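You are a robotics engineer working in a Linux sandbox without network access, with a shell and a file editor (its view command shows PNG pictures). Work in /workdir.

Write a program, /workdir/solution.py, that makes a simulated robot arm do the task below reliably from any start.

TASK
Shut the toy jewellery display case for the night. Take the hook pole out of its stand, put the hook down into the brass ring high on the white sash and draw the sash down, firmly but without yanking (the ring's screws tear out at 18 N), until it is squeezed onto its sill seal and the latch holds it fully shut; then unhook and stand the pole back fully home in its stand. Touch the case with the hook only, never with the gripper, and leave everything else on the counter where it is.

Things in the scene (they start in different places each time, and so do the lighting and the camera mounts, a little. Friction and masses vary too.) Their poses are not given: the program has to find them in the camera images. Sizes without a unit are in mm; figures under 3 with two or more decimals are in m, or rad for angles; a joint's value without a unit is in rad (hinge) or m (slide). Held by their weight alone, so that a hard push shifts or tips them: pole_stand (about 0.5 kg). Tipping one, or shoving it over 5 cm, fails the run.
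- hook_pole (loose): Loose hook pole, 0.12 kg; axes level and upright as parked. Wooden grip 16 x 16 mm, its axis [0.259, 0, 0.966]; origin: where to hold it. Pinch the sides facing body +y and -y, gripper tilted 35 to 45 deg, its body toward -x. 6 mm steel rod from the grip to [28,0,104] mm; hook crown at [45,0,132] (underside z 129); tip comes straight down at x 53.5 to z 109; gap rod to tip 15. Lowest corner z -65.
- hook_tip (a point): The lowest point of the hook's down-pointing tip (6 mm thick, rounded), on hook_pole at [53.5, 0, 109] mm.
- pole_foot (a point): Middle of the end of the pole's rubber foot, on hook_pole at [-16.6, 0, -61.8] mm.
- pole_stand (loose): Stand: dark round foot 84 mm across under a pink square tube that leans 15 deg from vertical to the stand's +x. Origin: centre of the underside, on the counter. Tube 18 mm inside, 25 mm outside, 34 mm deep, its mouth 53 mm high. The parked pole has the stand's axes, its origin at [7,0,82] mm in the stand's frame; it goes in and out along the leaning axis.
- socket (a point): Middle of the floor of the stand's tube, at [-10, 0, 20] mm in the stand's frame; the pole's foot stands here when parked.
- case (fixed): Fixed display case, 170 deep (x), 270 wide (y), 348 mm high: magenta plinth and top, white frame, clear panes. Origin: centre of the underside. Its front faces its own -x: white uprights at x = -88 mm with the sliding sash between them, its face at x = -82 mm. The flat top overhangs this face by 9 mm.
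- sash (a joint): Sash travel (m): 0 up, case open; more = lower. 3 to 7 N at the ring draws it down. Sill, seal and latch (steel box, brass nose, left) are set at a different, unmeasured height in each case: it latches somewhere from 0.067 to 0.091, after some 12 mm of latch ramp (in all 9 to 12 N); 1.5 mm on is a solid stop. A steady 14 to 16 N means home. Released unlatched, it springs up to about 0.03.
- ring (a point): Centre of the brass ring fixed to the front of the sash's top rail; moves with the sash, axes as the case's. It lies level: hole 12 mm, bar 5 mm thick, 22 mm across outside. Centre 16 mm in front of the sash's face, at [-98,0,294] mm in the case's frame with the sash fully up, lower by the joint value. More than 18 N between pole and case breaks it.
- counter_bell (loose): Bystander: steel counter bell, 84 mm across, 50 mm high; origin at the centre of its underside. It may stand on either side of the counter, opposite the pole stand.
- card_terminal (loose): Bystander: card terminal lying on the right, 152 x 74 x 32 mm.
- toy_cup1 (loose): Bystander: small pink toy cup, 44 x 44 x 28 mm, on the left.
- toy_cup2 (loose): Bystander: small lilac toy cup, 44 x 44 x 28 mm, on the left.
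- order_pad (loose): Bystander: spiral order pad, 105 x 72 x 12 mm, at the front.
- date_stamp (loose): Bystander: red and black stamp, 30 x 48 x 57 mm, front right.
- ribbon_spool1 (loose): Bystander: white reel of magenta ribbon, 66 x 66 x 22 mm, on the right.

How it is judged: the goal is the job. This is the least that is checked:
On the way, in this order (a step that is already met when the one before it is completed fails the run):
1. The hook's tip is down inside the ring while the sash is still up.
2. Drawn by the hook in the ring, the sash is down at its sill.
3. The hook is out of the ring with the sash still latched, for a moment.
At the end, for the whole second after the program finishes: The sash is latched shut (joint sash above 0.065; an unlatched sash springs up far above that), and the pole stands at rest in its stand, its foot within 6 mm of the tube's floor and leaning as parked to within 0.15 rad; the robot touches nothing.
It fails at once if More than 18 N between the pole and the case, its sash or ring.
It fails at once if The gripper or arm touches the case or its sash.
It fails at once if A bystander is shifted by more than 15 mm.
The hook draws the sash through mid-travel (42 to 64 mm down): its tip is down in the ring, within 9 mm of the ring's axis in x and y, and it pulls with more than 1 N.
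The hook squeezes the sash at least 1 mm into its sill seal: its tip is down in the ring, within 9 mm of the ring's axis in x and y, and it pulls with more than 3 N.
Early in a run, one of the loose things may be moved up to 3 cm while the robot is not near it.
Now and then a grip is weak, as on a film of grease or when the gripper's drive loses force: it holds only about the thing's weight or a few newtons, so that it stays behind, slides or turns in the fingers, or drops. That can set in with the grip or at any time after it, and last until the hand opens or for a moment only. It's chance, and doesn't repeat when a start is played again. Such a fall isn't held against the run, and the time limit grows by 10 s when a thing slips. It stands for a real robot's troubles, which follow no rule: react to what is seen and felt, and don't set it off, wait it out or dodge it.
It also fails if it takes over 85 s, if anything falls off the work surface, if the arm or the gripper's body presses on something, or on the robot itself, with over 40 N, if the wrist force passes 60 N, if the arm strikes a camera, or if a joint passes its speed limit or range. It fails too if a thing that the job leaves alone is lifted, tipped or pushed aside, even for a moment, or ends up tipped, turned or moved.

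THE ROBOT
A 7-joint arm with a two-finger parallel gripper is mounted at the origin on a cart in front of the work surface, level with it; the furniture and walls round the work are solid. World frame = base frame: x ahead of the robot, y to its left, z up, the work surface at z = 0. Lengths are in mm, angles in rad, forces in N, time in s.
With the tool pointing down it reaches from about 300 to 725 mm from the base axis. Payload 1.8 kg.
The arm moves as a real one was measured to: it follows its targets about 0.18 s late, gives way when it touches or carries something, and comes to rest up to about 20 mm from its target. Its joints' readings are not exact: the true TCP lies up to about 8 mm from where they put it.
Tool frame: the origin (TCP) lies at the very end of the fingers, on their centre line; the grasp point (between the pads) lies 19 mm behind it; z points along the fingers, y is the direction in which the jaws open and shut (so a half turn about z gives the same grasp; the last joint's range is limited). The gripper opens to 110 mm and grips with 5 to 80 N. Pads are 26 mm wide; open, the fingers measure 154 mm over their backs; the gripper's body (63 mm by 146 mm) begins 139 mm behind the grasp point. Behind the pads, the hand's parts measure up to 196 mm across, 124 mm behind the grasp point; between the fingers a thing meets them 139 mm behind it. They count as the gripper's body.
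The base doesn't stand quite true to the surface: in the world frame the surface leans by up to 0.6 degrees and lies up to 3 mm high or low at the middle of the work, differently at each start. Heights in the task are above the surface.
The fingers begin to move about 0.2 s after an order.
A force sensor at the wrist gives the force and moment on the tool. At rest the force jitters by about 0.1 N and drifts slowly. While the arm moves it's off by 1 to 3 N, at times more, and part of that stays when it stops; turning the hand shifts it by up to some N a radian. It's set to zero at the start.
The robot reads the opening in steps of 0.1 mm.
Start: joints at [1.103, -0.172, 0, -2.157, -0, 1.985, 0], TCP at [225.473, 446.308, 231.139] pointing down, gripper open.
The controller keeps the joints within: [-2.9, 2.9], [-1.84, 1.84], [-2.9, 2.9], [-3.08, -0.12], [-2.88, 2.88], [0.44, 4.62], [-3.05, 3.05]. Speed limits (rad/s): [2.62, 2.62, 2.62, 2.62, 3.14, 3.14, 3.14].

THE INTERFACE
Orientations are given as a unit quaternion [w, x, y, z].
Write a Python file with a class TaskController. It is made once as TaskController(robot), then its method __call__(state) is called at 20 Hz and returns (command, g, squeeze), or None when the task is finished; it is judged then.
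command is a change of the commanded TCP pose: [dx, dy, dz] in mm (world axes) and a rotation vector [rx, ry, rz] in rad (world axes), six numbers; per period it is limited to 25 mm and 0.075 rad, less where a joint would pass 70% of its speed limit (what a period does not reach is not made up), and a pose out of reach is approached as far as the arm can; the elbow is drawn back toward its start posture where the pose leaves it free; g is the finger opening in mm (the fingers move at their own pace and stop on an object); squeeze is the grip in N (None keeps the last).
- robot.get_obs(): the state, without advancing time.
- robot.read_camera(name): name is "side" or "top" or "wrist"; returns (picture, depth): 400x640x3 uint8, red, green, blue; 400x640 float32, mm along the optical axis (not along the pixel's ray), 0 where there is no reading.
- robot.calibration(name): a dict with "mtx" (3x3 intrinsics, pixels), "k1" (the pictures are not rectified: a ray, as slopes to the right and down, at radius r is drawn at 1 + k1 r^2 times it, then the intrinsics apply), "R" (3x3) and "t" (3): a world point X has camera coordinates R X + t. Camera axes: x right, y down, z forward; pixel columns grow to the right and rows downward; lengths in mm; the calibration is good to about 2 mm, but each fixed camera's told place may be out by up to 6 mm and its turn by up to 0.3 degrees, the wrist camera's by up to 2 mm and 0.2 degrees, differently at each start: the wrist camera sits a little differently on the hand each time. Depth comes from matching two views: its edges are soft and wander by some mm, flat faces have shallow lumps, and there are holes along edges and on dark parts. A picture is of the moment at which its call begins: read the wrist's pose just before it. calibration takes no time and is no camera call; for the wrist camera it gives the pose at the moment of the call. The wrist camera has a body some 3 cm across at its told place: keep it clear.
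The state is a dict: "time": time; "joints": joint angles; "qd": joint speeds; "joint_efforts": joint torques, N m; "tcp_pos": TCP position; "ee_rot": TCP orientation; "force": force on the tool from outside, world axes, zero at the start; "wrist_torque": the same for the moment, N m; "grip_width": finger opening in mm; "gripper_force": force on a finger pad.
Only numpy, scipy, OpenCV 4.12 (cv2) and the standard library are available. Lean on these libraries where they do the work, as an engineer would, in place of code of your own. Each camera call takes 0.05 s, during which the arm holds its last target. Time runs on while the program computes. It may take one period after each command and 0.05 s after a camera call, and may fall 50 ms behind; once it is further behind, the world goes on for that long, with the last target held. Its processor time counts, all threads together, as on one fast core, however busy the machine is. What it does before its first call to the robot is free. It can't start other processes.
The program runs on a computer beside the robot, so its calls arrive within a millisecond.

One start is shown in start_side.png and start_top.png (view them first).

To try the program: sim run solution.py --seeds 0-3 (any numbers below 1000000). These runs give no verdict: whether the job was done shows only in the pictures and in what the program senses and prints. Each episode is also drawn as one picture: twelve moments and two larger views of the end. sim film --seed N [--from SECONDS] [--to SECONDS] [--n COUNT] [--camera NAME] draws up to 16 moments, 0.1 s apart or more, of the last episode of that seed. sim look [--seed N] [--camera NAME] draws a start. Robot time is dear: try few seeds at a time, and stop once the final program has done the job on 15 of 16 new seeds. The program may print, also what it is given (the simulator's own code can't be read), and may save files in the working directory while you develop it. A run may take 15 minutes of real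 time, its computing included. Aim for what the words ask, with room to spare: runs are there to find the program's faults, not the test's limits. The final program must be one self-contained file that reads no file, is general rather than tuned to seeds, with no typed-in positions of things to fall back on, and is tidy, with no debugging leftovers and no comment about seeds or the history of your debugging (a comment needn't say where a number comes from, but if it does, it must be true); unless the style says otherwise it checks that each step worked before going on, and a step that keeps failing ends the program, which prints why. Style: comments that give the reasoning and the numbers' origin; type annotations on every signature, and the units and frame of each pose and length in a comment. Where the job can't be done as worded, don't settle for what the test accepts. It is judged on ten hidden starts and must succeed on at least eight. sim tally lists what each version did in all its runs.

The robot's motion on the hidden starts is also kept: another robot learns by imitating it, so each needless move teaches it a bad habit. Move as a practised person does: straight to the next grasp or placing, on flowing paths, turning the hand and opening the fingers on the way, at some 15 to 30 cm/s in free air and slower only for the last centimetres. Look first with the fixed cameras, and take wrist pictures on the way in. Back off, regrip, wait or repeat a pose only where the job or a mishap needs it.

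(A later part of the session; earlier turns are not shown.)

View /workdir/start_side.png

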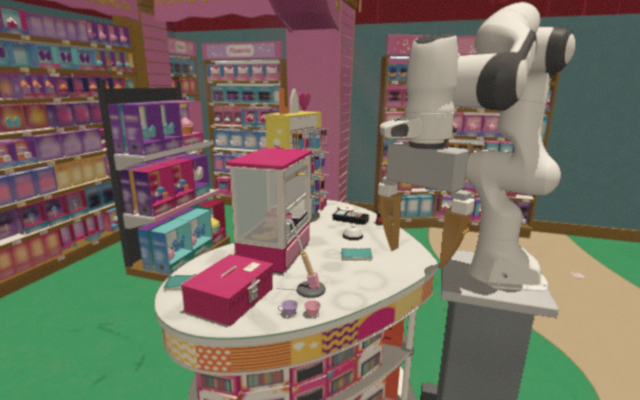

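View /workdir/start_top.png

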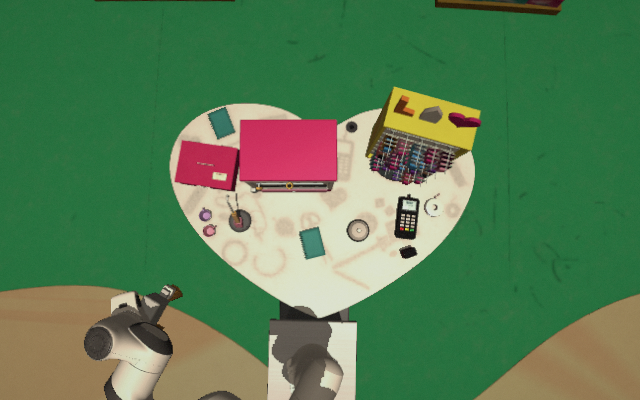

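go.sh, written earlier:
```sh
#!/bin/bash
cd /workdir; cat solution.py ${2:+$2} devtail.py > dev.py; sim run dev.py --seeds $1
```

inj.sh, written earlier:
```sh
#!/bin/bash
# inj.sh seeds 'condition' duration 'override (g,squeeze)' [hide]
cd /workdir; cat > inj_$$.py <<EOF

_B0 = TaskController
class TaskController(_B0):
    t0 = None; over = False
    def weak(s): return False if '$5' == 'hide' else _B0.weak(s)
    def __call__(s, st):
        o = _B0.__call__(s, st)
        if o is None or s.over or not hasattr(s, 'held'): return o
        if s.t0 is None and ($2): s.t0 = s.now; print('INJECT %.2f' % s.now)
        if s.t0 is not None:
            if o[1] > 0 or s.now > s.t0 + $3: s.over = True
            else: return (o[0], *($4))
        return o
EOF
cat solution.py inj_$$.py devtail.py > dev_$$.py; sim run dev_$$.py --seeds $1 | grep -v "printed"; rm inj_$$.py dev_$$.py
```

```bash
cd /workdir && wc -l solution.py && sed -n 1,480p solution.py
```

```bash
cd /workdir && sed -n 480,1000p solution.py
```

```bash
cd /workdir && ls; cat go.sh; cat devtail.py; cat inj.sh; cat rep.py; cat harness.py; cat rec.py; sim tally
```

```text
895 solution.py
"""Shut the jewellery case: fetch the hook pole, draw the sash down by its ring, park the pole."""
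from __future__ import annotations

from collections import deque
from typing import Any, Callable, Iterator, Sequence

import cv2
import numpy as np
from scipy.interpolate import BSpline
from scipy.optimize import least_squares
from scipy.spatial.transform import Rotation

Array = np.ndarray
Steps = Iterator[None]

PERIOD = 0.05
UP = np.array([0.0, 0.0, 1.0])


def pose(xyz: Sequence[float] = (0, 0, 0), yaw: float = 0.0, pitch: float = 0.0, roll: float = 0.0) -> Array:
    out = np.eye(4)
    out[:3, :3] = Rotation.from_euler("ZYX", [yaw, pitch, roll]).as_matrix()
    out[:3, 3] = xyz
    return out


def inv(frame: Array) -> Array:
    return np.linalg.inv(frame)


def place(frame: Array, points: Array) -> Array:
    return np.asarray(points) @ frame[:3, :3].T + frame[:3, 3]


def local(frame: Array, points: Array) -> Array:
    return (np.asarray(points) - frame[:3, 3]) @ frame[:3, :3]


def minus(a: Array, b: Array) -> Array:
    return np.r_[a[:3, 3] - b[:3, 3], Rotation.from_matrix(a[:3, :3] @ b[:3, :3].T).as_rotvec()]


def plus(frame: Array, step: Array) -> Array:
    out = frame.copy()
    out[:3, :3] = Rotation.from_rotvec(step[3:]).as_matrix() @ frame[:3, :3]
    out[:3, 3] += step[:3]
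    return out


def shifted(frame: Array, offset: Array) -> Array:
    out = frame.copy()
    out[:3, 3] += offset
    return out


def heading(frame: Array) -> float:
    return float(np.arctan2(-frame[0, 1], frame[1, 1]))


def across(vector: Array, axis: Array) -> Array:
    return vector - axis * (vector @ axis)


LEAN = np.radians(15)
SHAFT = pose(pitch=LEAN)
TIP = np.array([53.5, 0, 109])
CROWN = np.array([45.0, 0, 129])
FOOT = np.array([-16.6, 0, -61.8])
WIRE = np.array([[0, 0, 0], [33.6, 0, 125.6], [39, 0, 131], [45, 0, 132], [52.4, 0, 128.3], [53.5, 0, 123], [53.5, 0, 112]])
PARKED = np.array([7.0, 0, 82])
TUBE = pose((-10, 0, 20), pitch=LEAN)
TUBE_DEPTH = 34.0
SLOUCH = np.radians(4.5)
RING_UP = np.array([-98.0, 0, 294])
CASE_HEIGHT = 348.0
CASE_FRONT = -88.0
DISC_TOP = 15.0
HANG = np.radians(-19.5)
PLINTH_TOP = 77.0
HOOK_DEPTH = 17.5
PAD_BACK = 19.0
GRASP_TILT = np.radians(35.5)
OPENING = 46.0
SQUEEZE = 80.0
POLE_WEIGHT = 1.2
SEARCH = [(0, 0), (0, 0)] + [(0.7 * np.sqrt(k) * np.cos(2.4 * k), 0.7 * np.sqrt(k) * np.sin(2.4 * k)) for k in range(2, 16)]
HOME_FORCE = 14.8


def box_distance(points: Array, centre: Sequence[float], half: Sequence[float]) -> Array:
    over = np.abs(points - centre) - half
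    return np.linalg.norm(np.maximum(over, 0), axis=1) + np.minimum(over.max(axis=1), 0)


def pole_distance(points: Array) -> Array:
    legs = np.diff(WIRE, axis=0)
    rel = points[:, None] - WIRE[:-1]
    along = np.clip(np.einsum("ijk,jk->ij", rel, legs) / (legs ** 2).sum(axis=1), 0, 1)
    rel = rel - along[..., None] * legs
    wire = np.sqrt(np.einsum("ijk,ijk->ij", rel, rel).min(axis=1)) - 3
    shaft = local(SHAFT, points)
    grip = box_distance(shaft, (0, 0, -16.2), (8, 8, 47.8))
    ferrule = box_distance(shaft, (0, 0, 20.3), (6.3, 6.3, 20.3))
    return np.minimum(wire, np.minimum(grip, ferrule))


def ring_distance(points: Array) -> Array:
    return np.hypot(np.hypot(points[:, 0], points[:, 1]) - 8.5, points[:, 2]) - 2.5


def thin(points: Array, count: int) -> Array:
    return points[np.linspace(0, len(points) - 1, count).astype(int)] if len(points) > count else points


def fit_shape(points: Array, distance: Callable[[Array], Array], guess: Array, spread: Sequence[float],
              gates: Sequence[float]) -> tuple[Array, Array]:
    start = local(guess, points)
    spread = np.asarray(spread, float)
    x = np.zeros(6)

    def moved(x: Array, cloud: Array) -> Array:
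        return (cloud - x[:3]) @ Rotation.from_rotvec(x[3:]).as_matrix()

    for gate in gates:
        near = thin(start[np.abs(distance(moved(x, start))) < gate], 300)
        if len(near) < 12:
            break

        def residual(x: Array) -> Array:
            return np.r_[distance(moved(x, near)), x / spread]

        def slope(x: Array) -> Array:
            p = moved(x, near)
            d = distance((p + 0.05 * np.eye(4, 3)[:, None]).reshape(-1, 3)).reshape(4, -1)
            normal = (d[:3] - d[3]).T / 0.05
            return np.vstack([-np.c_[normal, np.cross(p, normal)], np.diag(1 / spread)])

        def loss(z: Array) -> Array:
            s = (gate / 3) ** 2
            rho = np.array([s * np.log1p(z / s), 1 / (1 + z / s), 0 * z])
            rho[0, -6:], rho[1, -6:] = z[-6:], 1
            return rho

        x = least_squares(residual, x, slope, loss=loss, x_scale=[1, 1, 1, .01, .01, .01], max_nfev=5, ftol=1e-3).x
    found = guess @ plus(np.eye(4), x)
    inside = local(found, points)
    return found, inside[np.abs(distance(inside)) < 1.5]


class Camera:
    def __init__(self, robot: Any, name: str) -> None:
        self.robot, self.name = robot, name
        told = robot.calibration(name)
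        self.matrix, self.k1 = told["mtx"], told["k1"]
        v, u = np.mgrid[:400, :640].astype(np.float32)
        drawn = np.dstack([(u - self.matrix[0, 2]) / self.matrix[0, 0], (v - self.matrix[1, 2]) / self.matrix[1, 1]]).astype(np.float32)
        r2 = drawn[..., 0] ** 2 + drawn[..., 1] ** 2
        scale = np.ones_like(r2)
        for _ in range(4):
            scale = 1 / (1 + np.float32(self.k1) * r2 * scale ** 2)
        self.rays = np.dstack([drawn * scale[..., None], np.ones_like(r2)])

    def shoot(self) -> View:
        state, told = self.robot.get_obs(), self.robot.calibration(self.name)
        return View(self, state, told, *self.robot.read_camera(self.name))


class View:
    def __init__(self, camera: Camera, state: dict, told: dict, picture: Array, depth: Array) -> None:
        self.camera, self.picture, self.depth = camera, picture, depth
        self.tcp, self.opening, self.joints = tcp_pose(state), state["grip_width"], state["joints"]
        self.eye = np.eye(4)
        self.eye[:3, :3], self.eye[:3, 3] = told["R"].T, -told["R"].T @ told["t"]
        self.hsv = cv2.cvtColor(picture, cv2.COLOR_RGB2HSV)
        self.brass = cv2.inRange(self.hsv, (12, 85, 40), (32, 255, 255)) > 0
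        self.magenta = cv2.inRange(self.hsv, (155, 130, 20), (180, 255, 255)) > 0
        jump = cv2.morphologyEx(depth, cv2.MORPH_GRADIENT, np.ones((3, 3), np.uint8))
        self.solid = (depth > 0) & (jump < 6 + 0.015 * depth)

    def pixels(self, points: Array) -> Array:
        p = local(self.eye, points)
        ray = p[..., :2] / np.maximum(p[..., 2:], 1)
        ray = ray * (1 + self.camera.k1 * np.minimum((ray ** 2).sum(axis=-1, keepdims=True), 2))
        return ray * np.diag(self.camera.matrix)[:2] + self.camera.matrix[:2, 2]

    def cloud(self, frame: Array, low: Sequence[float], high: Sequence[float], mask: Array | None = None) -> Array:
        corners = np.stack(np.meshgrid(*zip(low, high)), axis=-1).reshape(-1, 3)
        uv = self.pixels(place(frame, corners))
        (u0, v0), (u1, v1) = np.clip([uv.min(axis=0) - 3, uv.max(axis=0) + 4], 0, [640, 400]).astype(int)
        window = np.s_[v0:v1, u0:u1]
        keep = (self.solid if mask is None else mask)[window]
        p = place((inv(frame) @ self.eye).astype(np.float32), self.camera.rays[window][keep] * self.depth[window][keep, None])
        points = place(frame, p[((p > low) & (p < high)).all(axis=1)])
        x, y, z = local(self.tcp, points).T
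        fingers = (z < 5) & (x < 16 - 0.2 * z) & (np.abs(y) < 105) & ((np.abs(y) > self.opening / 2 - 6) | (self.opening < 25))
        return points[~(fingers | (z < -115) & (x < 50))]

    def heights(self) -> Array:
        depth = np.where(self.depth > 0, self.depth, cv2.dilate(self.depth, np.ones((3, 3), np.uint8)))
        height = self.eye[2, 3] + depth * (self.camera.rays @ self.eye[2, :3].astype(np.float32))
        return np.where(depth > 0, height, 0).astype(np.float32)

    def plan(self, image: Array, height: float, xs: Array, ys: Array) -> Array:
        grid = np.stack(np.meshgrid(xs, ys, [height], indexing="ij"), axis=-1)[:, :, 0]
        return cv2.remap(image, self.pixels(grid).astype(np.float32), None, cv2.INTER_LINEAR)


def tcp_pose(state: dict) -> Array:
    out = np.eye(4)
    out[:3, :3] = Rotation.from_quat(state["ee_rot"], scalar_first=True).as_matrix()
    out[:3, 3] = state["tcp_pos"]
    return out


def find_case(top: View) -> Array | None:
    xs, ys = np.arange(450, 950, 2.5), np.arange(-350, 350, 2.5)
    hue, saturation, _ = cv2.split(cv2.cvtColor(top.plan(top.picture, CASE_HEIGHT, xs, ys), cv2.COLOR_RGB2HSV))
    level = np.abs(top.plan(top.heights(), CASE_HEIGHT, xs, ys) - CASE_HEIGHT) < 150
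    mask = (((hue > 150) | (hue < 3)) & (saturation > 100) & level).astype(np.uint8)
    outlines, _ = cv2.findContours(cv2.morphologyEx(mask, cv2.MORPH_OPEN, np.ones((9, 9), np.uint8)), cv2.RETR_EXTERNAL, cv2.CHAIN_APPROX_NONE)
    if not outlines:
        return None
    column, row = max(outlines, key=cv2.contourArea)[:, 0].T
    centre, sides, angle = cv2.minAreaRect(np.c_[xs[row], ys[column]].astype(np.float32))
    if np.abs(np.sort(sides) - (182, 282)).max() > 25:
        return None
    return pose((*centre, 0), np.radians((angle + 45) % 90 - 45))


def find_stand(top: View) -> Array | None:
    xs, ys = np.arange(280, 700, 3.0), np.arange(-450, 450, 3.0)
    hue, saturation, value = cv2.split(cv2.cvtColor(top.plan(top.picture, 12, xs, ys), cv2.COLOR_RGB2HSV))
    dx, dy = 3.0 * np.mgrid[-18:19, -18:19]
    radius, sector = np.hypot(dx, dy), np.floor(np.arctan2(dy, dx) / (np.pi / 4)) % 8

    def mean(image: Array, region: Array) -> Array:
        return cv2.filter2D(image.astype(np.float32), -1, (region / region.sum()).astype(np.float32))

    light = np.log(value + np.float32(10))
    outside, inside = (radius > 44) & (radius < 53), (radius > 27) & (radius < 39)
    darker = np.sort([mean(light, outside & (sector == k)) - mean(light, inside & (sector == k)) for k in range(8)], axis=0)[2]
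    warm = ((hue > 150) | (hue < 28)) & (saturation > 65) & (value > 60)
    score = np.minimum(darker, 0.8) * (mean(warm, radius < 16) - mean(warm, inside)).clip(0, 0.5)
    height = top.plan(top.heights(), 60, xs, ys)
    score *= (mean(height > 55, radius < 30) > 0.03) & (mean(height > 55, outside) < 0.25)
    row, column = np.unravel_index(score.argmax(), score.shape)
    if score[row, column] < 0.05:
        return None
    near = np.arange(-45, 46.0)
    hue, saturation, value = cv2.split(cv2.cvtColor(top.plan(top.picture, 88, xs[row] + near, ys[column] + near), cv2.COLOR_RGB2HSV))
    wood = np.argwhere((hue > 7) & (hue < 28) & (saturation > 90) & (value > 70))
    if len(wood) < 30:
        return None
    dx, dy = near[0] + wood.mean(axis=0)
    return pose((xs[row], ys[column], 0), np.arctan2(dy, dx))


def find_parked(view: View, stand: Array) -> tuple[Array, float] | None:
    around = thin(view.cloud(stand, (-85, -85, -20), (85, 85, 20)), 2000)
    points = view.cloud(stand @ TUBE, (-50, -55, 30), (60, 55, 250), view.solid & ~view.magenta)
    if len(around) < 200 or len(points) < 100:
        return None
    counter = np.percentile(around[:, 2], 35)
    points = thin(points[points[:, 2] > counter + 64], 900)
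    height = points[:, 2] - counter
    low, high = points[(height > 68) & (height < 115)], points[(height > 165) & (height < 215)]
    if min(len(low), len(high)) < 15:
        return None
    low, high = np.median(low, axis=0), np.median(high, axis=0)
    yaw = np.arctan2(high[1] - low[1], high[0] - low[0])
    guess = pose((*low[:2], counter + PARKED[2]), yaw, SLOUCH) @ pose((3, 0, 0))
    for seed in (guess, None):
        seed = slide_to_fit(points, guess, 40) if seed is None else seed
        pole, matched = fit_shape(points, pole_distance, seed, (5, 5, 5, 0.004, 0.03, 0.1), (12, 4))
        if len(matched) > max(0.5 * len(points), 0.8 * (pole_distance(local(pole, points)) < 15).sum()):
            return pole, counter
    return None


def slide_to_fit(points: Array, pole: Array, reach: float) -> Array:
    slides = np.arange(-reach, reach + 1, 4)[:, None] * SHAFT[:3, 2]
    tried = local(pole, thin(points, 200)) - slides[:, None]
    cost = np.minimum(np.abs(pole_distance(tried.reshape(-1, 3))), 8).reshape(len(slides), -1).sum(axis=1)
    return pole @ pose(slides[cost.argmin()])


def find_mouth(view: View, stand: Array) -> Array | None:
    zoom, half, reach = 4, 30, 14
    tube = stand @ TUBE
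    mouth = place(tube, (0, 0, TUBE_DEPTH))
    corner = np.round(view.pixels(mouth)).astype(int) - half
    if corner.min() < 0 or (corner + 2 * half > (640, 400)).any():
        return None
    window = np.s_[corner[1]:corner[1] + 2 * half, corner[0]:corner[0] + 2 * half]
    hue, saturation, value = cv2.split(view.hsv[window])
    hidden = (hue > 5) & (hue < 35) & (saturation > 70) & (value > 25)
    seen = cv2.erode((~hidden).astype(np.uint8), np.ones((3, 3), np.uint8)).astype(np.float32)
    pink = (hue > 150) & (saturation > 50) & (value > 30) & (seen > 0)
    if pink.sum() < 150:
        return None
    pinkness = view.picture[window] @ np.float32([1, -2, 1])
    pinkness = np.clip(pinkness / np.percentile(pinkness[pink], 40), 0, 1).astype(np.float32)

    def outline(points: Array) -> Array:
        uv = (view.pixels(place(tube, points)) - corner + reach + 0.5) * zoom - 0.5
        canvas = np.zeros((2 * (half + reach) * zoom,) * 2, np.uint8)
        return cv2.fillConvexPoly(canvas, cv2.convexHull(np.round(uv * 16).astype(np.int32)), 1, shift=4)

    square, top = np.array([[1.0, 1, 0], [1, -1, 0], [-1, -1, 0], [-1, 1, 0]]), np.array([0, 0, TUBE_DEPTH])
    root = 12.5 * square
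    root[:, 2] = (DISC_TOP - TUBE[2, 3] + root[:, 0] * np.sin(LEAN)) / np.cos(LEAN)
    drawing = outline(np.vstack([12.5 * square + top, root])) & ~(outline(9 * square) & outline(9 * square + top))
    cost = cv2.matchTemplate(cv2.GaussianBlur(drawing.astype(np.float32), (0, 0), 0.6 * zoom),
                             cv2.resize(pinkness, None, fx=zoom, fy=zoom), cv2.TM_SQDIFF,
                             mask=cv2.resize(seen, None, fx=zoom, fy=zoom, interpolation=cv2.INTER_NEAREST)) / zoom ** 2
    best, _, (u, v), _ = cv2.minMaxLoc(cost)
    around = np.pad(cost, 8, constant_values=-1)[[v, v + 16, v + 8, v + 8], [u + 8, u + 8, u, u + 16]]
    if best > 0.06 * pink.sum() or around.min() < best + 4:
        return None
    per_mm = np.transpose([view.pixels(mouth + axis) - view.pixels(mouth) for axis in stand[:3, :2].T])
    return stand @ pose((*np.linalg.solve(per_mm, reach - np.array([u, v]) / zoom), 0))


def pole_points(view: View, case: Array, width: float) -> Array:
    slab = view.tcp, (-60, -width, -190), (200, width, 120)
    plain, brass = view.cloud(*slab, view.solid & ~view.brass), view.cloud(*slab, view.solid & view.brass)
    ring = (local(case, brass)[:, 0] > CASE_FRONT - 28) & (brass[:, 2] > view.tcp[2, 3] + 55)
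    points = np.vstack([plain, brass[~ring]])
    return thin(points[(local(case, points)[:, 0] < CASE_FRONT - 5) & (points[:, 2] > 68)], 700)


def find_hanging(view: View, guess: Array, case: Array) -> Array | None:
    points = pole_points(view, case, 30)
    pole, matched = fit_shape(points, pole_distance, guess, (5, 5, 3, 0.03, 0.1, 0.1), (20, 8, 3))
    return pole if len(matched) > max(60, 0.65 * len(points)) else None


def find_held(view: View, held: Array, case: Array) -> Array | None:
    points = pole_points(view, case, 12)
    if len(points) < 60:
        return None
    spread = (3, 1, 3, 0.005, 0.05, 0.002)
    pole, matched = fit_shape(points, pole_distance, view.tcp @ held, spread, (6, 3))
    if len(matched) < 0.8 * len(points) or np.linalg.norm(minus(pole, view.tcp @ held)[:3]) > 2:
        dx, dz, x, z = cv2.fitLine(local(view.tcp, points)[:, [0, 2]].astype(np.float32), cv2.DIST_L1, 0, 0.01, 0.01).ravel()
        along = np.sign(dx) * np.array([dx, 0, dz])
        origin = across(np.array([x, held[1, 3], z]), along) + 3 * np.cross(along, (0, 1, 0))
        line = pose(origin, roll=np.pi) @ pose(pitch=np.arctan2(along[0], -along[2]) - LEAN)
        pole, _ = fit_shape(points, pole_distance, slide_to_fit(points, view.tcp @ line, 100), spread, (8,))
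        pole, matched = fit_shape(points, pole_distance, slide_to_fit(points, pole, 20), spread, (6, 3))
    return inv(view.tcp) @ pole if len(matched) > 0.65 * len(points) else None


def find_ring(view: View, ring: Array, reach: float, pole: Array) -> Array | None:
    points = view.cloud(ring, (-30, -30, -reach), (30, 30, reach), view.brass & view.solid)
    points = local(ring, points[pole_distance(local(pole, points)) > 2])
    if len(points) < 40:
        return None
    front = np.percentile(points[:, 0], 3)
    points = points[points[:, 0] < front + 17]
    tries = np.mgrid[-4:4.1:2, -8:8.1:2, 0:1].reshape(3, -1).T + (front + 9, np.median(points[:, 1]), np.median(points[:, 2]) - 2)
    cost = np.minimum(np.abs(ring_distance((thin(points, 150) - tries[:, None]).reshape(-1, 3))), 3).reshape(len(tries), -1).sum(axis=1)
    found, matched = fit_shape(points, ring_distance, pose(tries[cost.argmin()]), (5, 5, 5, 1e-3, 1e-3, 1e-3), (4, 2.5))
    arcs = np.histogram(np.arctan2(matched[:, 1], matched[:, 0]), 12, (-np.pi, np.pi))[0]
    if (arcs >= 3).sum() < 5 or len(matched) < 0.6 * len(points):
        return None
    return ring @ pose(found[:3, 3])


LINKS = [pose((a, -d * np.sin(twist), d * np.cos(twist)), roll=twist) for a, d, twist in zip(
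    (0, 0, 0, 82.5, -82.5, 0, 88), (333, 0, 316, 0, 384, 0, 0), np.radians((0, -90, 90, 90, -90, 90, 90)))]
HAND_LENGTH = 241.3
JOINT_STIFFNESS = np.array([40.0, 30, 50, 25, 35, 25, 10])
FLANGE_STIFFNESS = np.repeat([400.0, 15], 3)
JOINT_FRICTION = np.array([0.8, 1, 0.9, 1, 0.85, 0.5, 0.5])
LAG = 0.22


def jacobian(joints: Array) -> tuple[Array, Array]:
    frame, frames = np.eye(4), []
    for link, c, s in zip(LINKS, np.cos(joints), np.sin(joints)):
        frame = frame @ link @ np.array([[c, -s, 0, 0], [s, c, 0, 0], [0, 0, 1, 0], [0, 0, 0, 1]])
        frames.append(frame)
    axes, origins = np.array(frames)[:, :3, 2], np.array(frames)[:, :3, 3]
    flange = origins[-1] + 107 * axes[-1]
    tcp = flange + HAND_LENGTH * axes[-1]
    return np.c_[np.cross(axes, tcp - origins), axes].T, np.c_[np.cross(axes, flange - origins) / 1000, axes].T


class Arm:
    def __init__(self, state: dict) -> None:
        self.time = state["time"] - PERIOD
        self.sliding, self.offset, self.error, self.owed = np.zeros(7), np.zeros(6), np.zeros(6), np.zeros(6)
        self.forces: deque[Array] = deque(maxlen=8)
        self.trail: deque[tuple[float, Array]] = deque(maxlen=12)
        self.zero, self.crown = np.zeros(3), np.zeros(3)
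        self.load, self.pulling = 0.0, False
        self.opening, self.squeeze = state["grip_width"], SQUEEZE
        self.sense(state)
        self.target = self.sent = self.tcp

    def sense(self, state: dict) -> None:
        self.state = state
        self.tcp = tcp_pose(state)
        self.dt = float(np.clip(state["time"] - self.time, PERIOD, 2 * PERIOD))
        self.forces.append(state["force"])
        self.force = np.mean(list(self.forces)[-2:], axis=0) - self.zero
        self.jacobian, flange = jacobian(state["joints"] + 0.15 * state["qd"])
        self.inverse = np.linalg.pinv(self.jacobian)
        self.give = self.jacobian @ inv(np.diag(JOINT_STIFFNESS) + flange.T @ (FLANGE_STIFFNESS[:, None] * flange))

    def tare(self) -> None:
        self.zero = np.mean(self.forces, axis=0)
        self.force = np.zeros(3)

    def stop_pulling(self) -> None:
        self.pulling = False
        rise = (self.tcp[2, 3] - self.target[2, 3]) * UP
        self.target = self.sent = shifted(self.target, rise)
        self.trail.clear()

    def halt(self) -> None:
        """Aim at where the arm is."""
        if self.pulling:
            self.stop_pulling()
        self.target = self.tcp

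    def command(self) -> Array:
        now = self.state["time"]
        if not self.trail or now - self.trail[-1][0] > 1.5 * self.dt:
            self.trail.append((now - self.dt, self.sent))
        self.trail.append((now, self.target))
        self.time = now
        times, gaps = zip(*[(t, minus(target, self.tcp)) for t, target in self.trail])
        error = np.array([np.interp(now - LAG, times, gap) for gap in np.transpose(gaps)])
        step, self.sent = minus(self.target, self.sent), self.target

        lift = np.r_[UP, np.cross(self.tcp[:3, :3] @ self.crown, UP)]
        sag = self.give @ self.jacobian.T @ lift / 1000
        if self.pulling:
            error[2] -= lift @ error
            sag[2] -= lift @ sag
            heavier = 0.3 * (max(self.force[2], 0) - self.load)
        else:
            heavier = -min(self.load, 30 * self.dt)
        self.load += heavier

        rate, self.error = (error - self.error) / self.dt, error
        gain = 1 / (1 + (np.linalg.norm(step[:3]) / self.dt / 200) ** 2 + (self.load / 5) ** 2)
        drift = self.state["qd"] - self.inverse @ self.jacobian @ self.state["qd"]
        turn = self.inverse @ (step + 4 * gain * error * self.dt) + drift * self.dt
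        self.sliding = np.clip(self.sliding + turn / 0.002, -1, 1)
        offset = self.give @ (0.88 * JOINT_FRICTION * self.sliding) + gain * (0.6 * error + 0.05 * rate)
        self.owed += step + 3 * gain * error * self.dt + offset - self.offset - sag * heavier
        self.offset = offset

        excess = max(1, np.linalg.norm(self.owed[:3]) / 24, np.linalg.norm(self.owed[3:]) / 0.07, np.abs(self.inverse @ self.owed).max() / 0.08)
        command = self.owed / excess
        self.owed = self.owed - command
        return command


class Failure(Exception):
    pass


class Slip(Exception):
    pass


def hand_at(frame: Array, tilt: float) -> Array:
    return frame @ pose(pitch=-tilt, roll=np.pi) @ pose((0, 0, PAD_BACK))


def dead_band(force: Array, band: float) -> Array:
    return force * max(0.0, 1 - band / (np.linalg.norm(force) + 1e-9))


class TaskController:
    def __init__(self, robot: Any) -> None:
```

```text
    def __init__(self, robot: Any) -> None:
        self.robot = robot
        self.arm = Arm(robot.get_obs())
        self.wrist, self.top = Camera(robot, "wrist"), Camera(robot, "top")
        self.setup()

    def setup(self) -> None:
        self.looked = self.seen_ring = self.seen_parked = -np.inf
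        self.yaws: deque[float] = deque(maxlen=6)
        self.latched, self.pulls = False, 0
        self.job = self.shut_case()

    def __call__(self, state: dict) -> tuple[Array, float, float] | None:
        self.arm.sense(state)
        try:
            next(self.job)
        except StopIteration:
            return None
        except Failure as failure:
            print(f"Giving up: {failure}")
            return None
        return self.arm.command(), self.arm.opening, self.arm.squeeze

    def note(self, *what: Any) -> None:
        pass

    @property
    def now(self) -> float:
        return self.arm.state["time"]

    def look(self, camera: Camera) -> View:
        view = camera.shoot()
        self.arm.sense(self.robot.get_obs())
        self.looked = self.now
        return view

    def due(self, every: float = 0.25) -> bool:
        return self.now - self.looked >= every - 1e-3

    def glide(self, plan: Callable[[], list[Array]], speeds: Sequence[float], watch: Callable[[], bool | None] | None = None) -> Steps:
        arm, start = self.arm, self.arm.target

        def corners() -> Array:
            return np.array([np.zeros(6)] + [minus(corner, start) for corner in plan()])

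        shape = corners()
        n = len(shape)
        degree = min(2, n - 1)
        basis = BSpline(np.r_[[0] * degree, np.linspace(0, 1, n - degree + 1), [1] * degree], np.eye(n), degree)
        u = np.linspace(0, 1, 200)
        lengths = np.linalg.norm(np.diff(basis(u) @ shape, axis=0) * [1, 1, 1, 250, 250, 250], axis=1) + 1e-6
        path = np.r_[0, np.cumsum(lengths)]
        limit = np.exp(basis(u) @ np.log(speeds))
        limit[[0, -1]] = 0
        speed = np.sqrt((limit ** 2 + 2 * 600 * np.abs(path[:, None] - path)).min(axis=1))
        times = np.r_[0, np.cumsum(2 * lengths / (speed[1:] + speed[:-1]))]
        clock, pace = 0.0, 1.0
        while not (watch and watch()):
            fresh = corners()
            shape += (fresh - shape) * arm.dt / 0.2
            here, ahead = basis(np.interp([clock, clock + PERIOD], times, u)) @ shape
            allowed = np.clip(np.interp(clock, times, speed) / 120, 0.6, 1.3)
            pace = min(1, pace + 0.1, allowed * PERIOD / (np.abs(arm.inverse @ (ahead - here)).max() + 1e-9))
            clock += arm.dt * pace
            arm.target = plus(start, basis(np.interp(clock, times, u)) @ shape)
            yield
            if clock >= times[-1] and np.abs(fresh[-1, :3] - shape[-1, :3]).max() < 1:
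                return

    def wait(self, done: Callable[[], bool], limit: float) -> Steps:
        until = self.now + limit
        while self.now < until - 1e-3 and not done():
            yield

    def miss(self) -> Array:
        return self.arm.target[:3, 3] - self.arm.tcp[:3, 3]

    def see_parked(self) -> bool:
        view = self.look(self.wrist)
        found = find_parked(view, self.stand)
        self.note("parked", found and [found[0]])
        if found:
            pole, counter = found
            self.yaws.append(heading(pole))
            yaw = float(np.mean(self.yaws))
            self.pole = pole @ pose(yaw=yaw - heading(pole))
            self.proud = pole[2, 3] - counter - PARKED[2]
            self.stand = pose((*pole[:2, 3], counter), yaw) @ pose((-9.5 - self.proud * np.tan(LEAN), 0, 0))
            self.seen_parked = self.now
        return bool(found)

    def see_held(self) -> View:
        view = self.look(self.wrist)
        held = find_held(view, self.held, self.case)
        self.note("held", held)
        if held is None:
            raise Slip("the pole is not where it was held")
        change = minus(held, self.held)
        self.held = held if np.linalg.norm(change[:3]) > 1.5 or np.linalg.norm(change[3:]) > 0.012 else plus(self.held, 0.3 * change)
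        return view

    def see_ring(self, view: View, reach: float = 45) -> None:
        ring = find_ring(view, self.ring, reach, view.tcp @ self.held)
        self.note("ring", ring)
        if ring is not None:
            self.ring, self.seen_ring = ring, self.now
            self.case = ring @ pose((-RING_UP[0], 0, self.stand[2, 3] - ring[2, 3]))

    def see_mouth(self, view: View) -> None:
        stand = find_mouth(view, self.stand)
        self.note("stand", stand)
        if stand is not None:
            self.stand = stand

    def weak(self) -> bool:
        return self.arm.state["gripper_force"] < SQUEEZE / 2

    def slid(self) -> float:
        """mm."""
        return float(np.linalg.norm(place(self.held, [(0, 0, 0), CROWN]) - place(self.gripped, [(0, 0, 0), CROWN]), axis=1).max())

    def foot(self) -> Array:
        return local(self.stand @ TUBE, place(self.arm.tcp @ self.held, FOOT))

    def tip(self) -> Array:
        return place(self.arm.tcp @ self.held, TIP) - self.ring[:3, 3]

    def over_ring(self, back: float, up: float, left: float = 0.0) -> Array:
        return pose(self.ring[:3, 3], self.pull_yaw) @ pose(np.array([-back, left, up]) - TIP) @ inv(self.held)

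    def over_socket(self, out: float, aside: Sequence[float] = (0, 0), pitch: float = SLOUCH / 2) -> Array:
        return pose(place(self.stand @ TUBE, (*aside, out)), heading(self.stand), pitch) @ pose(-FOOT) @ inv(self.held)

    def survey(self) -> None:
        top = self.look(self.top)
        self.case, self.stand = find_case(top), find_stand(top)
        if self.case is None or self.stand is None:
            raise Failure("not found")
        self.ring = self.case @ pose(RING_UP)
        self.pole = self.stand @ pose(PARKED + (3, 0, 0), pitch=SLOUCH)

    def shut_case(self) -> Steps:
        self.survey()
        yield from self.reach_pole()
        step = self.take_pole
        slips = 0
        while step:
            try:
                step = yield from step()
            except Slip as slip:
                print(f"{self.now:.1f} s: {slip}")
                slips += 1
                if slips > 5:
                    raise Failure("the pole keeps slipping")
                step = self.recover

    def grasp_pose(self, back: float = 0, up: float = 0, tilt: float = GRASP_TILT) -> Array:
        return hand_at(pose(self.pole[:3, 3], heading(self.pole)) @ pose((-back, 0, up)), tilt)

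    def watch_parked(self) -> None:
        if self.due() and np.linalg.norm(self.arm.tcp[:2, 3] - self.stand[:2, 3]) < 260:
            self.see_parked()

    def reach_pole(self) -> Steps:
        start = self.arm.target
        self.arm.opening = OPENING

        def plan() -> list[Array]:
            above = self.grasp_pose(40, 110, np.radians(18))
            half = plus(start, minus(above, start) / 2)
            half[:2, 3] *= np.hypot(*above[:2, 3]) / np.hypot(*half[:2, 3])
            return [half, above, self.grasp_pose(18, 32, GRASP_TILT - 0.05), self.grasp_pose()]

        def watch() -> None:
            self.watch_parked()
            if self.arm.tcp[2, 3] < self.pole[2, 3] + 60 and self.now - self.seen_parked > 1:
                raise Failure("the wrist camera does not see the pole in its stand")

        yield from self.glide(plan, (300, 300, 220, 120, 60), watch)

    def close_hand(self) -> Steps:
        arm = self.arm
        arm.opening = 0
        yield from self.wait(lambda: arm.state["grip_width"] < 17.5 and arm.state["gripper_force"] > 1, 1.0)
        arm.tare()
        in_hand = inv(arm.tcp) @ self.pole
        square = pose(roll=np.pi) @ pose(pitch=np.arctan2(in_hand[0, 2], -in_hand[2, 2]))
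        self.held = shifted(square, in_hand[:3, 3] * (1, 0, 1))
        self.gripped = self.held
        view = self.see_held()
        self.gripped = self.held
        self.note("grasped", arm.state["grip_width"])

    def take_pole(self) -> Steps:
        arm = self.arm
        yield from self.wait(lambda: np.linalg.norm(self.miss()) < 4 and abs(self.miss() @ arm.tcp[:3, 1]) < 1.5, 0.8)
        yield from self.close_hand()
        return self.seat_pole if self.latched else self.carry_to_ring

    def carry_to_ring(self) -> Steps:
        arm = self.arm
        bearing = np.arctan2(self.ring[1, 3], self.ring[0, 3])
        side = np.sign(heading(self.stand) - np.arctan2(self.stand[1, 3], self.stand[0, 3]))
        self.pull_yaw = np.clip(bearing + side * np.radians(20), heading(self.case) - 0.42, heading(self.case) + 0.42)
        axis = (self.stand @ TUBE)[:3, 2]
        lead = [shifted(arm.target, out * axis) for out in (8, 25, 45, 105)]
        return (yield from self.hook_ring(lambda: lead + [self.over_ring(70, 42)], (20, 40, 70, 130, 250, 220)))

    def hook_ring(self, lead: Callable[[], list[Array]], speeds: Sequence[float]) -> Steps:
        def watch() -> bool:
            foot = self.foot()
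            in_tube = foot[2] < TUBE_DEPTH - 4 and np.abs(foot[:2]).max() < 10
            if in_tube and self.weak():
                raise Slip("the grip went weak in the stand")
            near = np.linalg.norm(self.tip()) < 120
            if self.due(0.15 if in_tube or near else 0.25):
                view = self.see_held()
                if self.slid() > (3 if in_tube else 15):
                    raise Slip("the pole slid in the fingers")
                if near:
                    self.see_ring(view)
            return np.linalg.norm(self.tip()[:2]) < 30 and self.now - self.seen_ring > 1

        for _ in range(3):
            yield from self.glide(lambda: lead() + [self.over_ring(22, 18), self.over_ring(0, 15), self.over_ring(0, 9)],
                                  (*speeds, 100, 50, 40), watch)
            if self.now - self.seen_ring < 1.5:
                return self.draw_sash
            lead, speeds = lambda: [self.over_ring(80, 30, 30)], (100, 100)
        raise Failure("the wrist camera does not see the ring")

    def draw_sash(self) -> Steps:
        arm = self.arm
        if self.tip()[2] > 0:
            yield from self.wait(lambda: np.linalg.norm(self.tip()[:2]) < 2.5, 1.0)
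            arm.tare()
        self.note("over ring", self.tip())
        self.pulls += 1
        if self.pulls > 6:
            raise Failure("the hook does not draw the sash home")
        arm.crown, arm.pulling = place(self.held, CROWN), True
        self.gripped = self.held
        start, steady, caught = self.now, 0.0, False
        while steady < 0.3:
            if self.weak() and self.tip()[2] < -12:
                raise Slip("the grip went weak on the pull")
            if self.due(0.25 if arm.force[2] < 11 else 0.45):
                view = self.see_held()
                self.see_ring(view)
                if self.slid() > 6:
                    raise Slip("the pole slid in the fingers on the pull")
                tip = place(view.tcp @ self.held, TIP) - self.ring[:3, 3]
                if self.seen_ring == self.now and (np.hypot(*tip[:2]) > 7 and tip[2] < 0 or tip[2] > -10 and arm.force[2] > 3.5):
                    print(f"{self.now:.1f} s: the tip missed the ring's hole")
                    arm.halt()
                    back = shifted(arm.target, (15 - tip[2]) * UP)
                    return (yield from self.hook_ring(lambda: [back], (50, 50)))
            pull = np.linalg.norm(arm.force)
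            speed = min(4.5 * (HOME_FORCE - pull), 45)
            arm.target = shifted(arm.target, (2 * dead_band(across(arm.force, UP), 1.5) - speed * UP) * arm.dt)
            steady = steady + arm.dt if pull > 14 else 0
            if self.now - start > 12 or place(arm.tcp @ self.held, TIP)[2] < self.stand[2, 3] + RING_UP[2] - 91 - HOOK_DEPTH - 15:
                raise Failure("the sash does not come home")
            yield
        self.note("home", self.tip())
        self.ring[2, 3] = self.home = place(arm.tcp @ self.held, TIP)[2] + HOOK_DEPTH
        self.latched = True
        arm.stop_pulling()
        yield from self.wait(lambda: arm.load < 5, 1.0)
        return self.unhook

    def unhook(self) -> Steps:
        lead = [self.over_ring(0, -5), self.over_ring(0, 8), self.over_ring(0, 20), self.over_ring(40, 50)]
        return (yield from self.park_pole(lead, (50, 50, 60, 100, 240)))

    def park_pole(self, lead: list[Array], lead_speeds: Sequence[float]) -> Steps:
        arm = self.arm
        heights, speeds = (80, 62, 48, 34, 24, 8, -8), (*lead_speeds, 170, 60, 22, 20, 30, 35, 15)
        for aside in SEARCH:
            yield from self.lower_pole(lambda: lead + [self.over_socket(out, aside) for out in heights], speeds)
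            if self.foot()[2] < TUBE_DEPTH - 10:
                return self.let_go
            lead, heights, speeds = [], (50, 48, 34, 24, 8, -8), (50, 40, 20, 20, 30, 35, 15)
        raise Failure("the foot does not find the socket")

    def seat_pole(self) -> Steps:
        axis = (self.stand @ TUBE)[:3, 2]
        floor = shifted(self.arm.target, -(self.foot()[2] + 4) * axis)
        yield from self.lower_pole(lambda: [floor], (30, 30))
        return self.let_go

    def lower_pole(self, plan: Callable[[], list[Array]], speeds: Sequence[float]) -> Steps:
        arm = self.arm
        axis = (self.stand @ TUBE)[:3, 2]
        aim = [arm.target[2, 3]]

        def watch() -> bool:
            foot, tip = self.foot(), self.tip()
            over, hooked = np.abs(foot[:2]).max() < 15, np.hypot(*tip[:2]) < 8 and tip[2] < 0
            if hooked and self.weak():
                raise Slip("the grip went weak in the ring")
            if self.due(0.15 if over and foot[2] > TUBE_DEPTH else 0.25):
                view = self.see_held()
                if over and foot[2] > TUBE_DEPTH:
                    self.see_mouth(view)
                elif np.linalg.norm(tip) < 100:
                    self.see_ring(view)
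                    if self.latched and self.ring[2, 3] > self.home + 8:
                        self.latched = False
                        raise Slip("the sash did not stay latched")
                if hooked and self.slid() > 6:
                    raise Slip("the pole slid in the fingers in the ring")
            sinking, aim[0] = arm.target[2, 3] < aim[0], arm.target[2, 3]
            if not (over and sinking):
                return False
            if TUBE_DEPTH + 4 < foot[2] < TUBE_DEPTH + 9:
                arm.tare()
            if foot[2] < TUBE_DEPTH - 3:
                self.stand = shifted(self.stand, 2 * dead_band(across(arm.force, UP), 1.2) * arm.dt)
            return foot[2] < TUBE_DEPTH + 4 and arm.force @ axis > (2.2 if foot[2] > TUBE_DEPTH - 6 else 3)

        yield from self.glide(plan, speeds, watch)
        self.note("stopped", self.foot(), arm.force)
        arm.halt()

    def let_go(self) -> Steps:
        arm = self.arm
        arm.opening = OPENING
        yield from self.wait(lambda: arm.state["grip_width"] > 24, 1.0)
        if self.latched:
            grip = pose(place(arm.target, (0, 0, -PAD_BACK)), heading(self.stand))
            yield from self.glide(lambda: [hand_at(grip @ pose((-20, 0, 40)), GRASP_TILT - 0.12)], (150, 150))
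        else:
            yield from self.wait(lambda: False, 0.2)
        if not any(self.see_parked() for _ in range(3)):
            raise Failure("the pole is not in its stand")
        self.note("proud", self.proud)
        if self.latched and self.proud < 3.5:
            return None
        yield from self.glide(lambda: [self.grasp_pose()], (80, 60), self.watch_parked)
        return self.take_pole

    def hanging(self) -> Array:
        return pose(self.ring[:3, 3], heading(self.case)) @ pose((-8.5, 0, 2.5), pitch=HANG) @ pose(-CROWN)

    def hand_on_hanging(self, along: float) -> Array:
        """."""
        grip = place(self.hanging() @ SHAFT, (0, 0, along))
        back = 5 if grip[2] > self.stand[2, 3] + PLINTH_TOP + 10 else 11
        return hand_at(pose(grip, heading(self.case)) @ pose((-back, 0, 0)), np.radians(45))

    def regrip_on_ring(self) -> Steps:
        arm = self.arm

        def watch() -> None:
            if self.due():
                view = self.look(self.wrist)
                if arm.opening:
                    pole = find_hanging(view, self.hanging(), self.case)
                    held = None if pole is None else inv(view.tcp) @ pole
                else:
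                    held = find_held(view, self.held, self.case)
                self.note("held", held)
                if held is not None:
                    self.held, self.seen_parked = held, self.now
                self.see_ring(view)

        if arm.state["grip_width"] > 8:
            eased = shifted(arm.target, 45 * UP)
            yield from self.glide(lambda: [eased], (35, 35), lambda: watch() or arm.force[2] < 2.8)
            arm.halt()
            self.note("eased", self.tip(), arm.force)
            arm.squeeze = 5
            along = local(self.held @ SHAFT, (0, 0, -PAD_BACK))[2]
            yield from self.glide(lambda: [self.hand_on_hanging(along)], (70, 45), watch)
            yield from self.wait(lambda: np.linalg.norm(self.miss()) < 4, 0.6)
            self.note("hung", self.tip(), arm.force)
        arm.opening, arm.squeeze = 30, SQUEEZE
        yield from self.wait(lambda: arm.state["grip_width"] > 26, 1.0)
        self.seen_parked = -np.inf
        along = np.clip(self.stand[2, 3] + PLINTH_TOP + 20 - self.hanging()[2, 3], 0, 20)
        yield from self.glide(lambda: [self.hand_on_hanging(along)], (50, 40), watch)
        yield from self.wait(lambda: watch() or np.linalg.norm(self.miss()) < 2.5 and self.now - self.seen_parked < 0.5, 1.2)
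        if self.now - self.seen_parked > 1:
            raise Slip("the pole is not hanging in the ring")
        self.note("tips", local(self.case, arm.tcp[:3, 3]))
        self.pole = self.hanging()
        yield from self.close_hand()
        arm.zero = arm.zero - POLE_WEIGHT * UP
        yield from self.glide(lambda: [self.over_ring(0, -HOOK_DEPTH + 2)], (90, 70), watch)
        return self.unhook if self.latched else self.draw_sash

    def recover(self) -> Steps:
        arm = self.arm
        was_hooked = np.hypot(*self.tip()[:2]) < 15 and self.tip()[2] < 0 or arm.pulling
        arm.halt()
        yield from self.wait(lambda: False, 0.2)
        view = self.look(self.wrist)
        held = find_held(view, self.held, self.case)
        if held is not None:
            self.held = held
        self.see_ring(view, 70)
        foot, tip = self.foot(), self.tip()
        self.note("recover", held is not None, foot, tip, self.slid(), arm.state["grip_width"], arm.state["gripper_force"])
        if np.abs(foot[:2]).max() < 8 and foot[2] < TUBE_DEPTH - 2:
            return self.seat_pole if held is not None and foot[2] > 10 else self.let_go
        if was_hooked and (held is None or tip[2] < 0):
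            return self.regrip_on_ring
        if held is not None and arm.state["grip_width"] > 1.5:
            away = [shifted(arm.target, 25 * UP - 30 * self.case[:3, 0])] if np.linalg.norm(tip) < 80 else []
            return (yield from self.park_pole(away, (100, 150)[:len(away) + 1]))
        for _ in range(4):
            yield from self.wait(lambda: False, 0.3)
            self.look(self.wrist)
        self.look(self.top)
        raise Failure("the pole fell")
```

```text
armsim.py
data
dev.py
devtail.py
exp2.py
explore.py
fit2.py
fit3.py
fit4.py
fitik.py
go.sh
grab.py
harness.py
inj.sh
kin.py
marg.py
pics
plot.py
rec.py
rep.py
servo_test.py
sheet.py
show.py
solution.py
start_side.png
start_top.png
t1.py
t10.py
t11.py
t12.py
t2.py
t3.py
t4.py
t5.py
t6.py
t7.py
t8.py
t9.py
tune_sol.py
util.py
v.png
v2.png
v3.png
#!/bin/bash
cd /workdir; cat solution.py ${2:+$2} devtail.py > dev.py; sim run dev.py --seeds $1

# ---- development recorder ----
import pickle as _pk, time as _tm, os as _os
_Base = TaskController
class _Rob:
    def __init__(s, r, pics): s.r, s.pics = r, pics
    def __getattr__(s, k): return getattr(s.r, k)
    def read_camera(s, n):
        st, c = s.r.get_obs(), s.r.calibration(n); im = s.r.read_camera(n)
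        f = s.pics.name.replace('/r_', '/p_') + '_%07.2f%s' % (st['time'], n)
        with open(f, 'wb') as h: _pk.dump((n, '', st, c, im[0], im[1]), h, protocol=5)
        return im
class TaskController(_Base):
    def __init__(s, robot):
        s.f = open('/workdir/data/r_%d_%d.pkl' % (_tm.time() * 1000, _os.getpid()), 'wb'); print(s.f.name); s.n = 0
        _Base.__init__(s, _Rob(robot, s.f))
    def note(s, *w):
        _pk.dump(('note', (s.now, w)), s.f)
        if w[0] not in ('held', 'ring', 'parked', 'stand'): print('%.2f' % s.now, *[np.round(np.asarray(x, float), 2) if not isinstance(x, str) else x for x in w])
    def __call__(s, st):
        t0 = _tm.process_time(); out = _Base.__call__(s, st); a = s.arm
        _pk.dump(('log', dict(a.state, target=a.target, err=a.error, F=a.force, cmd=out[0] if out else np.zeros(6), g=a.opening, cpu=_tm.process_time() - t0)), s.f); s.f.flush()
        return out
#!/bin/bash
# inj.sh seeds 'condition' duration 'override (g,squeeze)' [hide]
cd /workdir; cat > inj_$$.py <<EOF

_B0 = TaskController
class TaskController(_B0):
    t0 = None; over = False
    def weak(s): return False if '$5' == 'hide' else _B0.weak(s)
    def __call__(s, st):
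        o = _B0.__call__(s, st)
        if o is None or s.over or not hasattr(s, 'held'): return o
        if s.t0 is None and ($2): s.t0 = s.now; print('INJECT %.2f' % s.now)
        if s.t0 is not None:
            if o[1] > 0 or s.now > s.t0 + $3: s.over = True
            else: return (o[0], *($4))
        return o
EOF
cat solution.py inj_$$.py devtail.py > dev_$$.py; sim run dev_$$.py --seeds $1 | grep -v "printed"; rm inj_$$.py dev_$$.py
from rec import *
import sys,plot
np.set_printoptions(suppress=True,linewidth=200)
k=int(sys.argv[1]);t0,t1=(float(sys.argv[2]),float(sys.argv[3])) if len(sys.argv)>3 else (0,999)
d=load(k,False);L=[l for l in d['log'] if t0<=l['time']<=t1];g=lambda k:np.array([l[k] for l in L]);t=g('time')
for tt,w in d['note']:
    if t0<=tt<=t1 and '-q' not in sys.argv:
        if w[0]=='parked':print('%.2f'%tt,w[0],w[1] and [show(x) for x in w[1]])
        elif w[0]=='held':print('%.2f'%tt,w[0],None if w[1] is None else show(S.hand_at(np.eye(4),np.radians(40))@w[1]))
        elif w[0] in('ring','stand'):print('%.2f'%tt,'      '*8,w[0],show(w[1]))
        else: print('%.2f'%tt,*w)
plot.panels(t,[('F',g('F')),('err',g('err')[:,:3].clip(-8,8)),('rerr',np.degrees(g('err')[:,3:])),('v',np.gradient(g('tcp_pos'),t,axis=0)),('q',g('joints')),('grip',np.c_[g('grip_width').clip(0,60),g('gripper_force')]),('cpu',g('cpu').clip(0,.15))],H=220)
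import numpy as np,kin,armsim,sys,plot
import solution as S
from solution import pose,place,local,inv
r=np.radians
class Rob:
    def __init__(s,a,rng): s.a=a;s.rng=rng;s.g=0
    def get_obs(s):
        o=s.a.obs();o['force']=o['force']+s.rng.normal(0,.25,3);o['gripper_force']=80;o['grip_width']=max(s.g,13);o['qd']=o['qd']+s.rng.normal(0,.0005,7);return o
class C(S.TaskController):
    def __init__(s,rob,st,ring):
        s.robot=rob;s.arm=S.Arm(rob.get_obs());s.wrist=None;s.stand=pose((*st[:2],0),r(st[2]));s.case=pose((ring[0]+98,ring[1],0));s.ring=pose((*ring,280));s.r0=s.ring.copy();s.pole=s.stand@pose((10,0,82),pitch=S.SLOUCH);s.ph=0;s.setup();s.proud=0;s.d=0
    def survey(s):pass
    def look(s,c): s.robot.a.step();s.arm.sense(s.robot.get_obs());s.looked=s.seen_ring=s.seen_parked=s.now
    def see_parked(s):s.look(0);return True
    see_held=see_parked
    def see_ring(s,*a):s.ring=S.shifted(s.r0,[0,0,-s.d])
    def see_mouth(s,v):pass
    def carry_to_ring(s): s.ph=1;return S.TaskController.carry_to_ring(s)
    def unhook(s): s.ph=3;return S.TaskController.unhook(s)
    def let_go(s): s.ph=5;return S.TaskController.let_go(s)
    def draw_sash(s):
        s.ph=2;a=s.robot.a;cr=place(s.held,S.CROWN);c0=place(s.over_ring(0,0),cr)-[0,0,17.5];s.lat=0
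        def ext(p,R):
            l=R@cr;x=p+l-c0;d=-x[2];F=np.zeros(3)
            if d>61.5:s.lat=1
            s.d=max(d,60 if s.lat else 0)
            if s.lat and d<50:a.ext=None
            if d>0:
                F[2]=np.interp(d,[60,63.5,70],[0,13,60]) if s.lat else np.interp(d,[0,1,50,51.5,60,61,62],[0,3,5.5,9,10.5,6.5,7]);F[:2]=-x[:2]*min(1,d)*F[2]*.12
            return F,np.cross(l/1e3,F)
        a.ext=ext
        return S.TaskController.draw_sash(s)
def episode(st,ring,seed=0,show=False):
    rng=np.random.default_rng(seed);a=armsim.Arm(f=armsim.PAR['f']*rng.uniform(.8,1.2,7));rob=Rob(a,rng);c=C(rob,st,ring);L=[]
    while 1:
        o=c(rob.get_obs())
        if o is None:break
        rob.g=o[1];a.step(o[0]);T=S.tcp_pose(a.obs());h=getattr(c,'held',np.eye(4))
        L.append(np.r_[a.t,c.ph,local(c.stand@S.TUBE,place(T@h,S.FOOT)),place(T@h,S.TIP)-c.r0[:3,3],a.F,c.arm.error[:3],a.q])
    L=np.array(L);ph=L[:,1];ft=L[:,2:5];near=abs(ft[:,:2]).max(1)<20;lat=abs(ft[:,:2]).max(1);tip=np.linalg.norm(L[:,5:7],axis=1);F=np.linalg.norm(L[:,8:11],axis=1)
    m=(ph==3)&near&(ft[:,2]<36)&(ft[:,2]>32);m2=(ph==3)&near&(ft[:,2]<30)
    if show:plot.panels(L[:,0],[('foot',ft[:,:2].clip(-5,5)),('out',ft[:,2].clip(0,80)),('tip',L[:,5:7].clip(-8,8)),('F',L[:,8:11]),('err',L[:,11:14]),('q',L[:,14:])])
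    return [lat[m].max(),lat[m2].max(),lat[(ph==1)&(ft[:,2]<36)&(ft[:,2]>5)].max(),tip[(ph==2)&(L[:,7]>-8)&(L[:,7]<4)].max(),F.max(),np.linalg.norm(L[:,8:10],axis=1).max(),tip[(ph==3)&~near&(tip<30)&(L[:,7]<-58)].max(),np.ptp(L[ph==2,0]),L[-1,0],L[:,17].min()]
SC=[([512,-156,-11],[635,40]),([503,248,11],[635,35]),([490,-170,8],[640,80]),([525,260,-5],[635,30]),([490,270,18],[630,60]),([525,-160,-2],[635,100]),([500,-130,-18],[625,0]),([485,280,2],[645,90])]
G0=dict(getattr(S,'G',{}))
def ev(kw):
    if G0:S.G.update(G0);S.G.update(kw)
    return kw,np.array([episode(*s,seed=i) for i,s in enumerate(SC)])
if __name__=='__main__':
    from multiprocessing import Pool
    np.set_printoptions(suppress=True,linewidth=200);print('mouth, intube, extract, ringentry, Fmax, Flat, unhook, Tpull, T, q4')
    for kw,R in Pool(4).map(ev,eval(sys.argv[1]),1): print(R.mean(0).round(2),R.max(0).round(1)[:8],R[:,-1].min().round(2),kw)
import pickle,glob,numpy as np,cv2
import solution as S
def files(): return sorted(glob.glob('/workdir/data/r_*'))
def load(f=-1,pics=True):
    if isinstance(f,int): f=files()[f]
    o={'pic':[],'note':[],'log':[]}
    with open(f,'rb') as h:
        while 1:
            try:k,v=pickle.load(h)
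            except Exception:break
            o[k].append(v)
    o['pic']+=[pickle.load(open(p,'rb')) for p in sorted(glob.glob(f.replace('/r_','/p_')+'_*'))] if pics else []
    return o
_c={}
def view(p):
    n,_,st,c,rgb,dep=p
    key=(n,c['k1'])
    if key not in _c:
        class R:
            def calibration(s,n):return c
        _c[key]=S.Camera(R(),n)
    return S.View(_c[key],st,c,rgb,dep)
def show(T): return None if T is None else np.r_[T[:3,3],np.degrees(S.Rotation.from_matrix(T[:3,:3]).as_euler('ZYX'))].round(1)
version 1, grab.py: 1 runs, on seeds 0; peak wrist force 0 N, highest fall 0 mm, largest shift of a thing to be left alone 0 mm
version 2, explore.py: 1 runs, on seeds 0; peak wrist force 4 N, highest fall 0 mm, largest shift of a thing to be left alone 0 mm
version 3, explore.py: 1 runs, on seeds 0; peak wrist force 2 N, highest fall 0 mm, largest shift of a thing to be left alone 0 mm
version 4, dev.py: 1 runs, on seeds 0; peak wrist force 14 N, highest fall 0 mm, largest shift of a thing to be left alone 0 mm
version 5, dev.py: 2 runs, on seeds 0,6; peak wrist force 14 N, highest fall 0 mm, largest shift of a thing to be left alone 0 mm
version 6, dev.py: 14 runs, on seeds 0-13; peak wrist force 15 N, highest fall 0 mm, largest shift of a thing to be left alone 0 mm
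version 7, dev_2480.py: 1 runs, on seeds 9; peak wrist force 4 N, highest fall 0 mm, largest shift of a thing to be left alone 0 mm
version 8, dev_2531.py: 1 runs, on seeds 9; peak wrist force 14 N, highest fall 0 mm, largest shift of a thing to be left alone 0 mm
version 9, dev_2646.py: 1 runs, on seeds 3; peak wrist force 3 N, highest fall 99 mm, largest shift of a thing to be left alone 0 mm
version 10, dev_2658.py: 1 runs, on seeds 4; peak wrist force 13 N, highest fall 35 mm, largest shift of a thing to be left alone 0 mm
version 11, dev_2629.py: 1 runs, on seeds 2; peak wrist force 14 N, highest fall 0 mm, largest shift of a thing to be left alone 0 mm
version 12, dev.py: 1 runs, on seeds 5; peak wrist force 3 N, highest fall 34 mm, largest shift of a thing to be left alone 0 mm
The program as it stands hasn't run.
```

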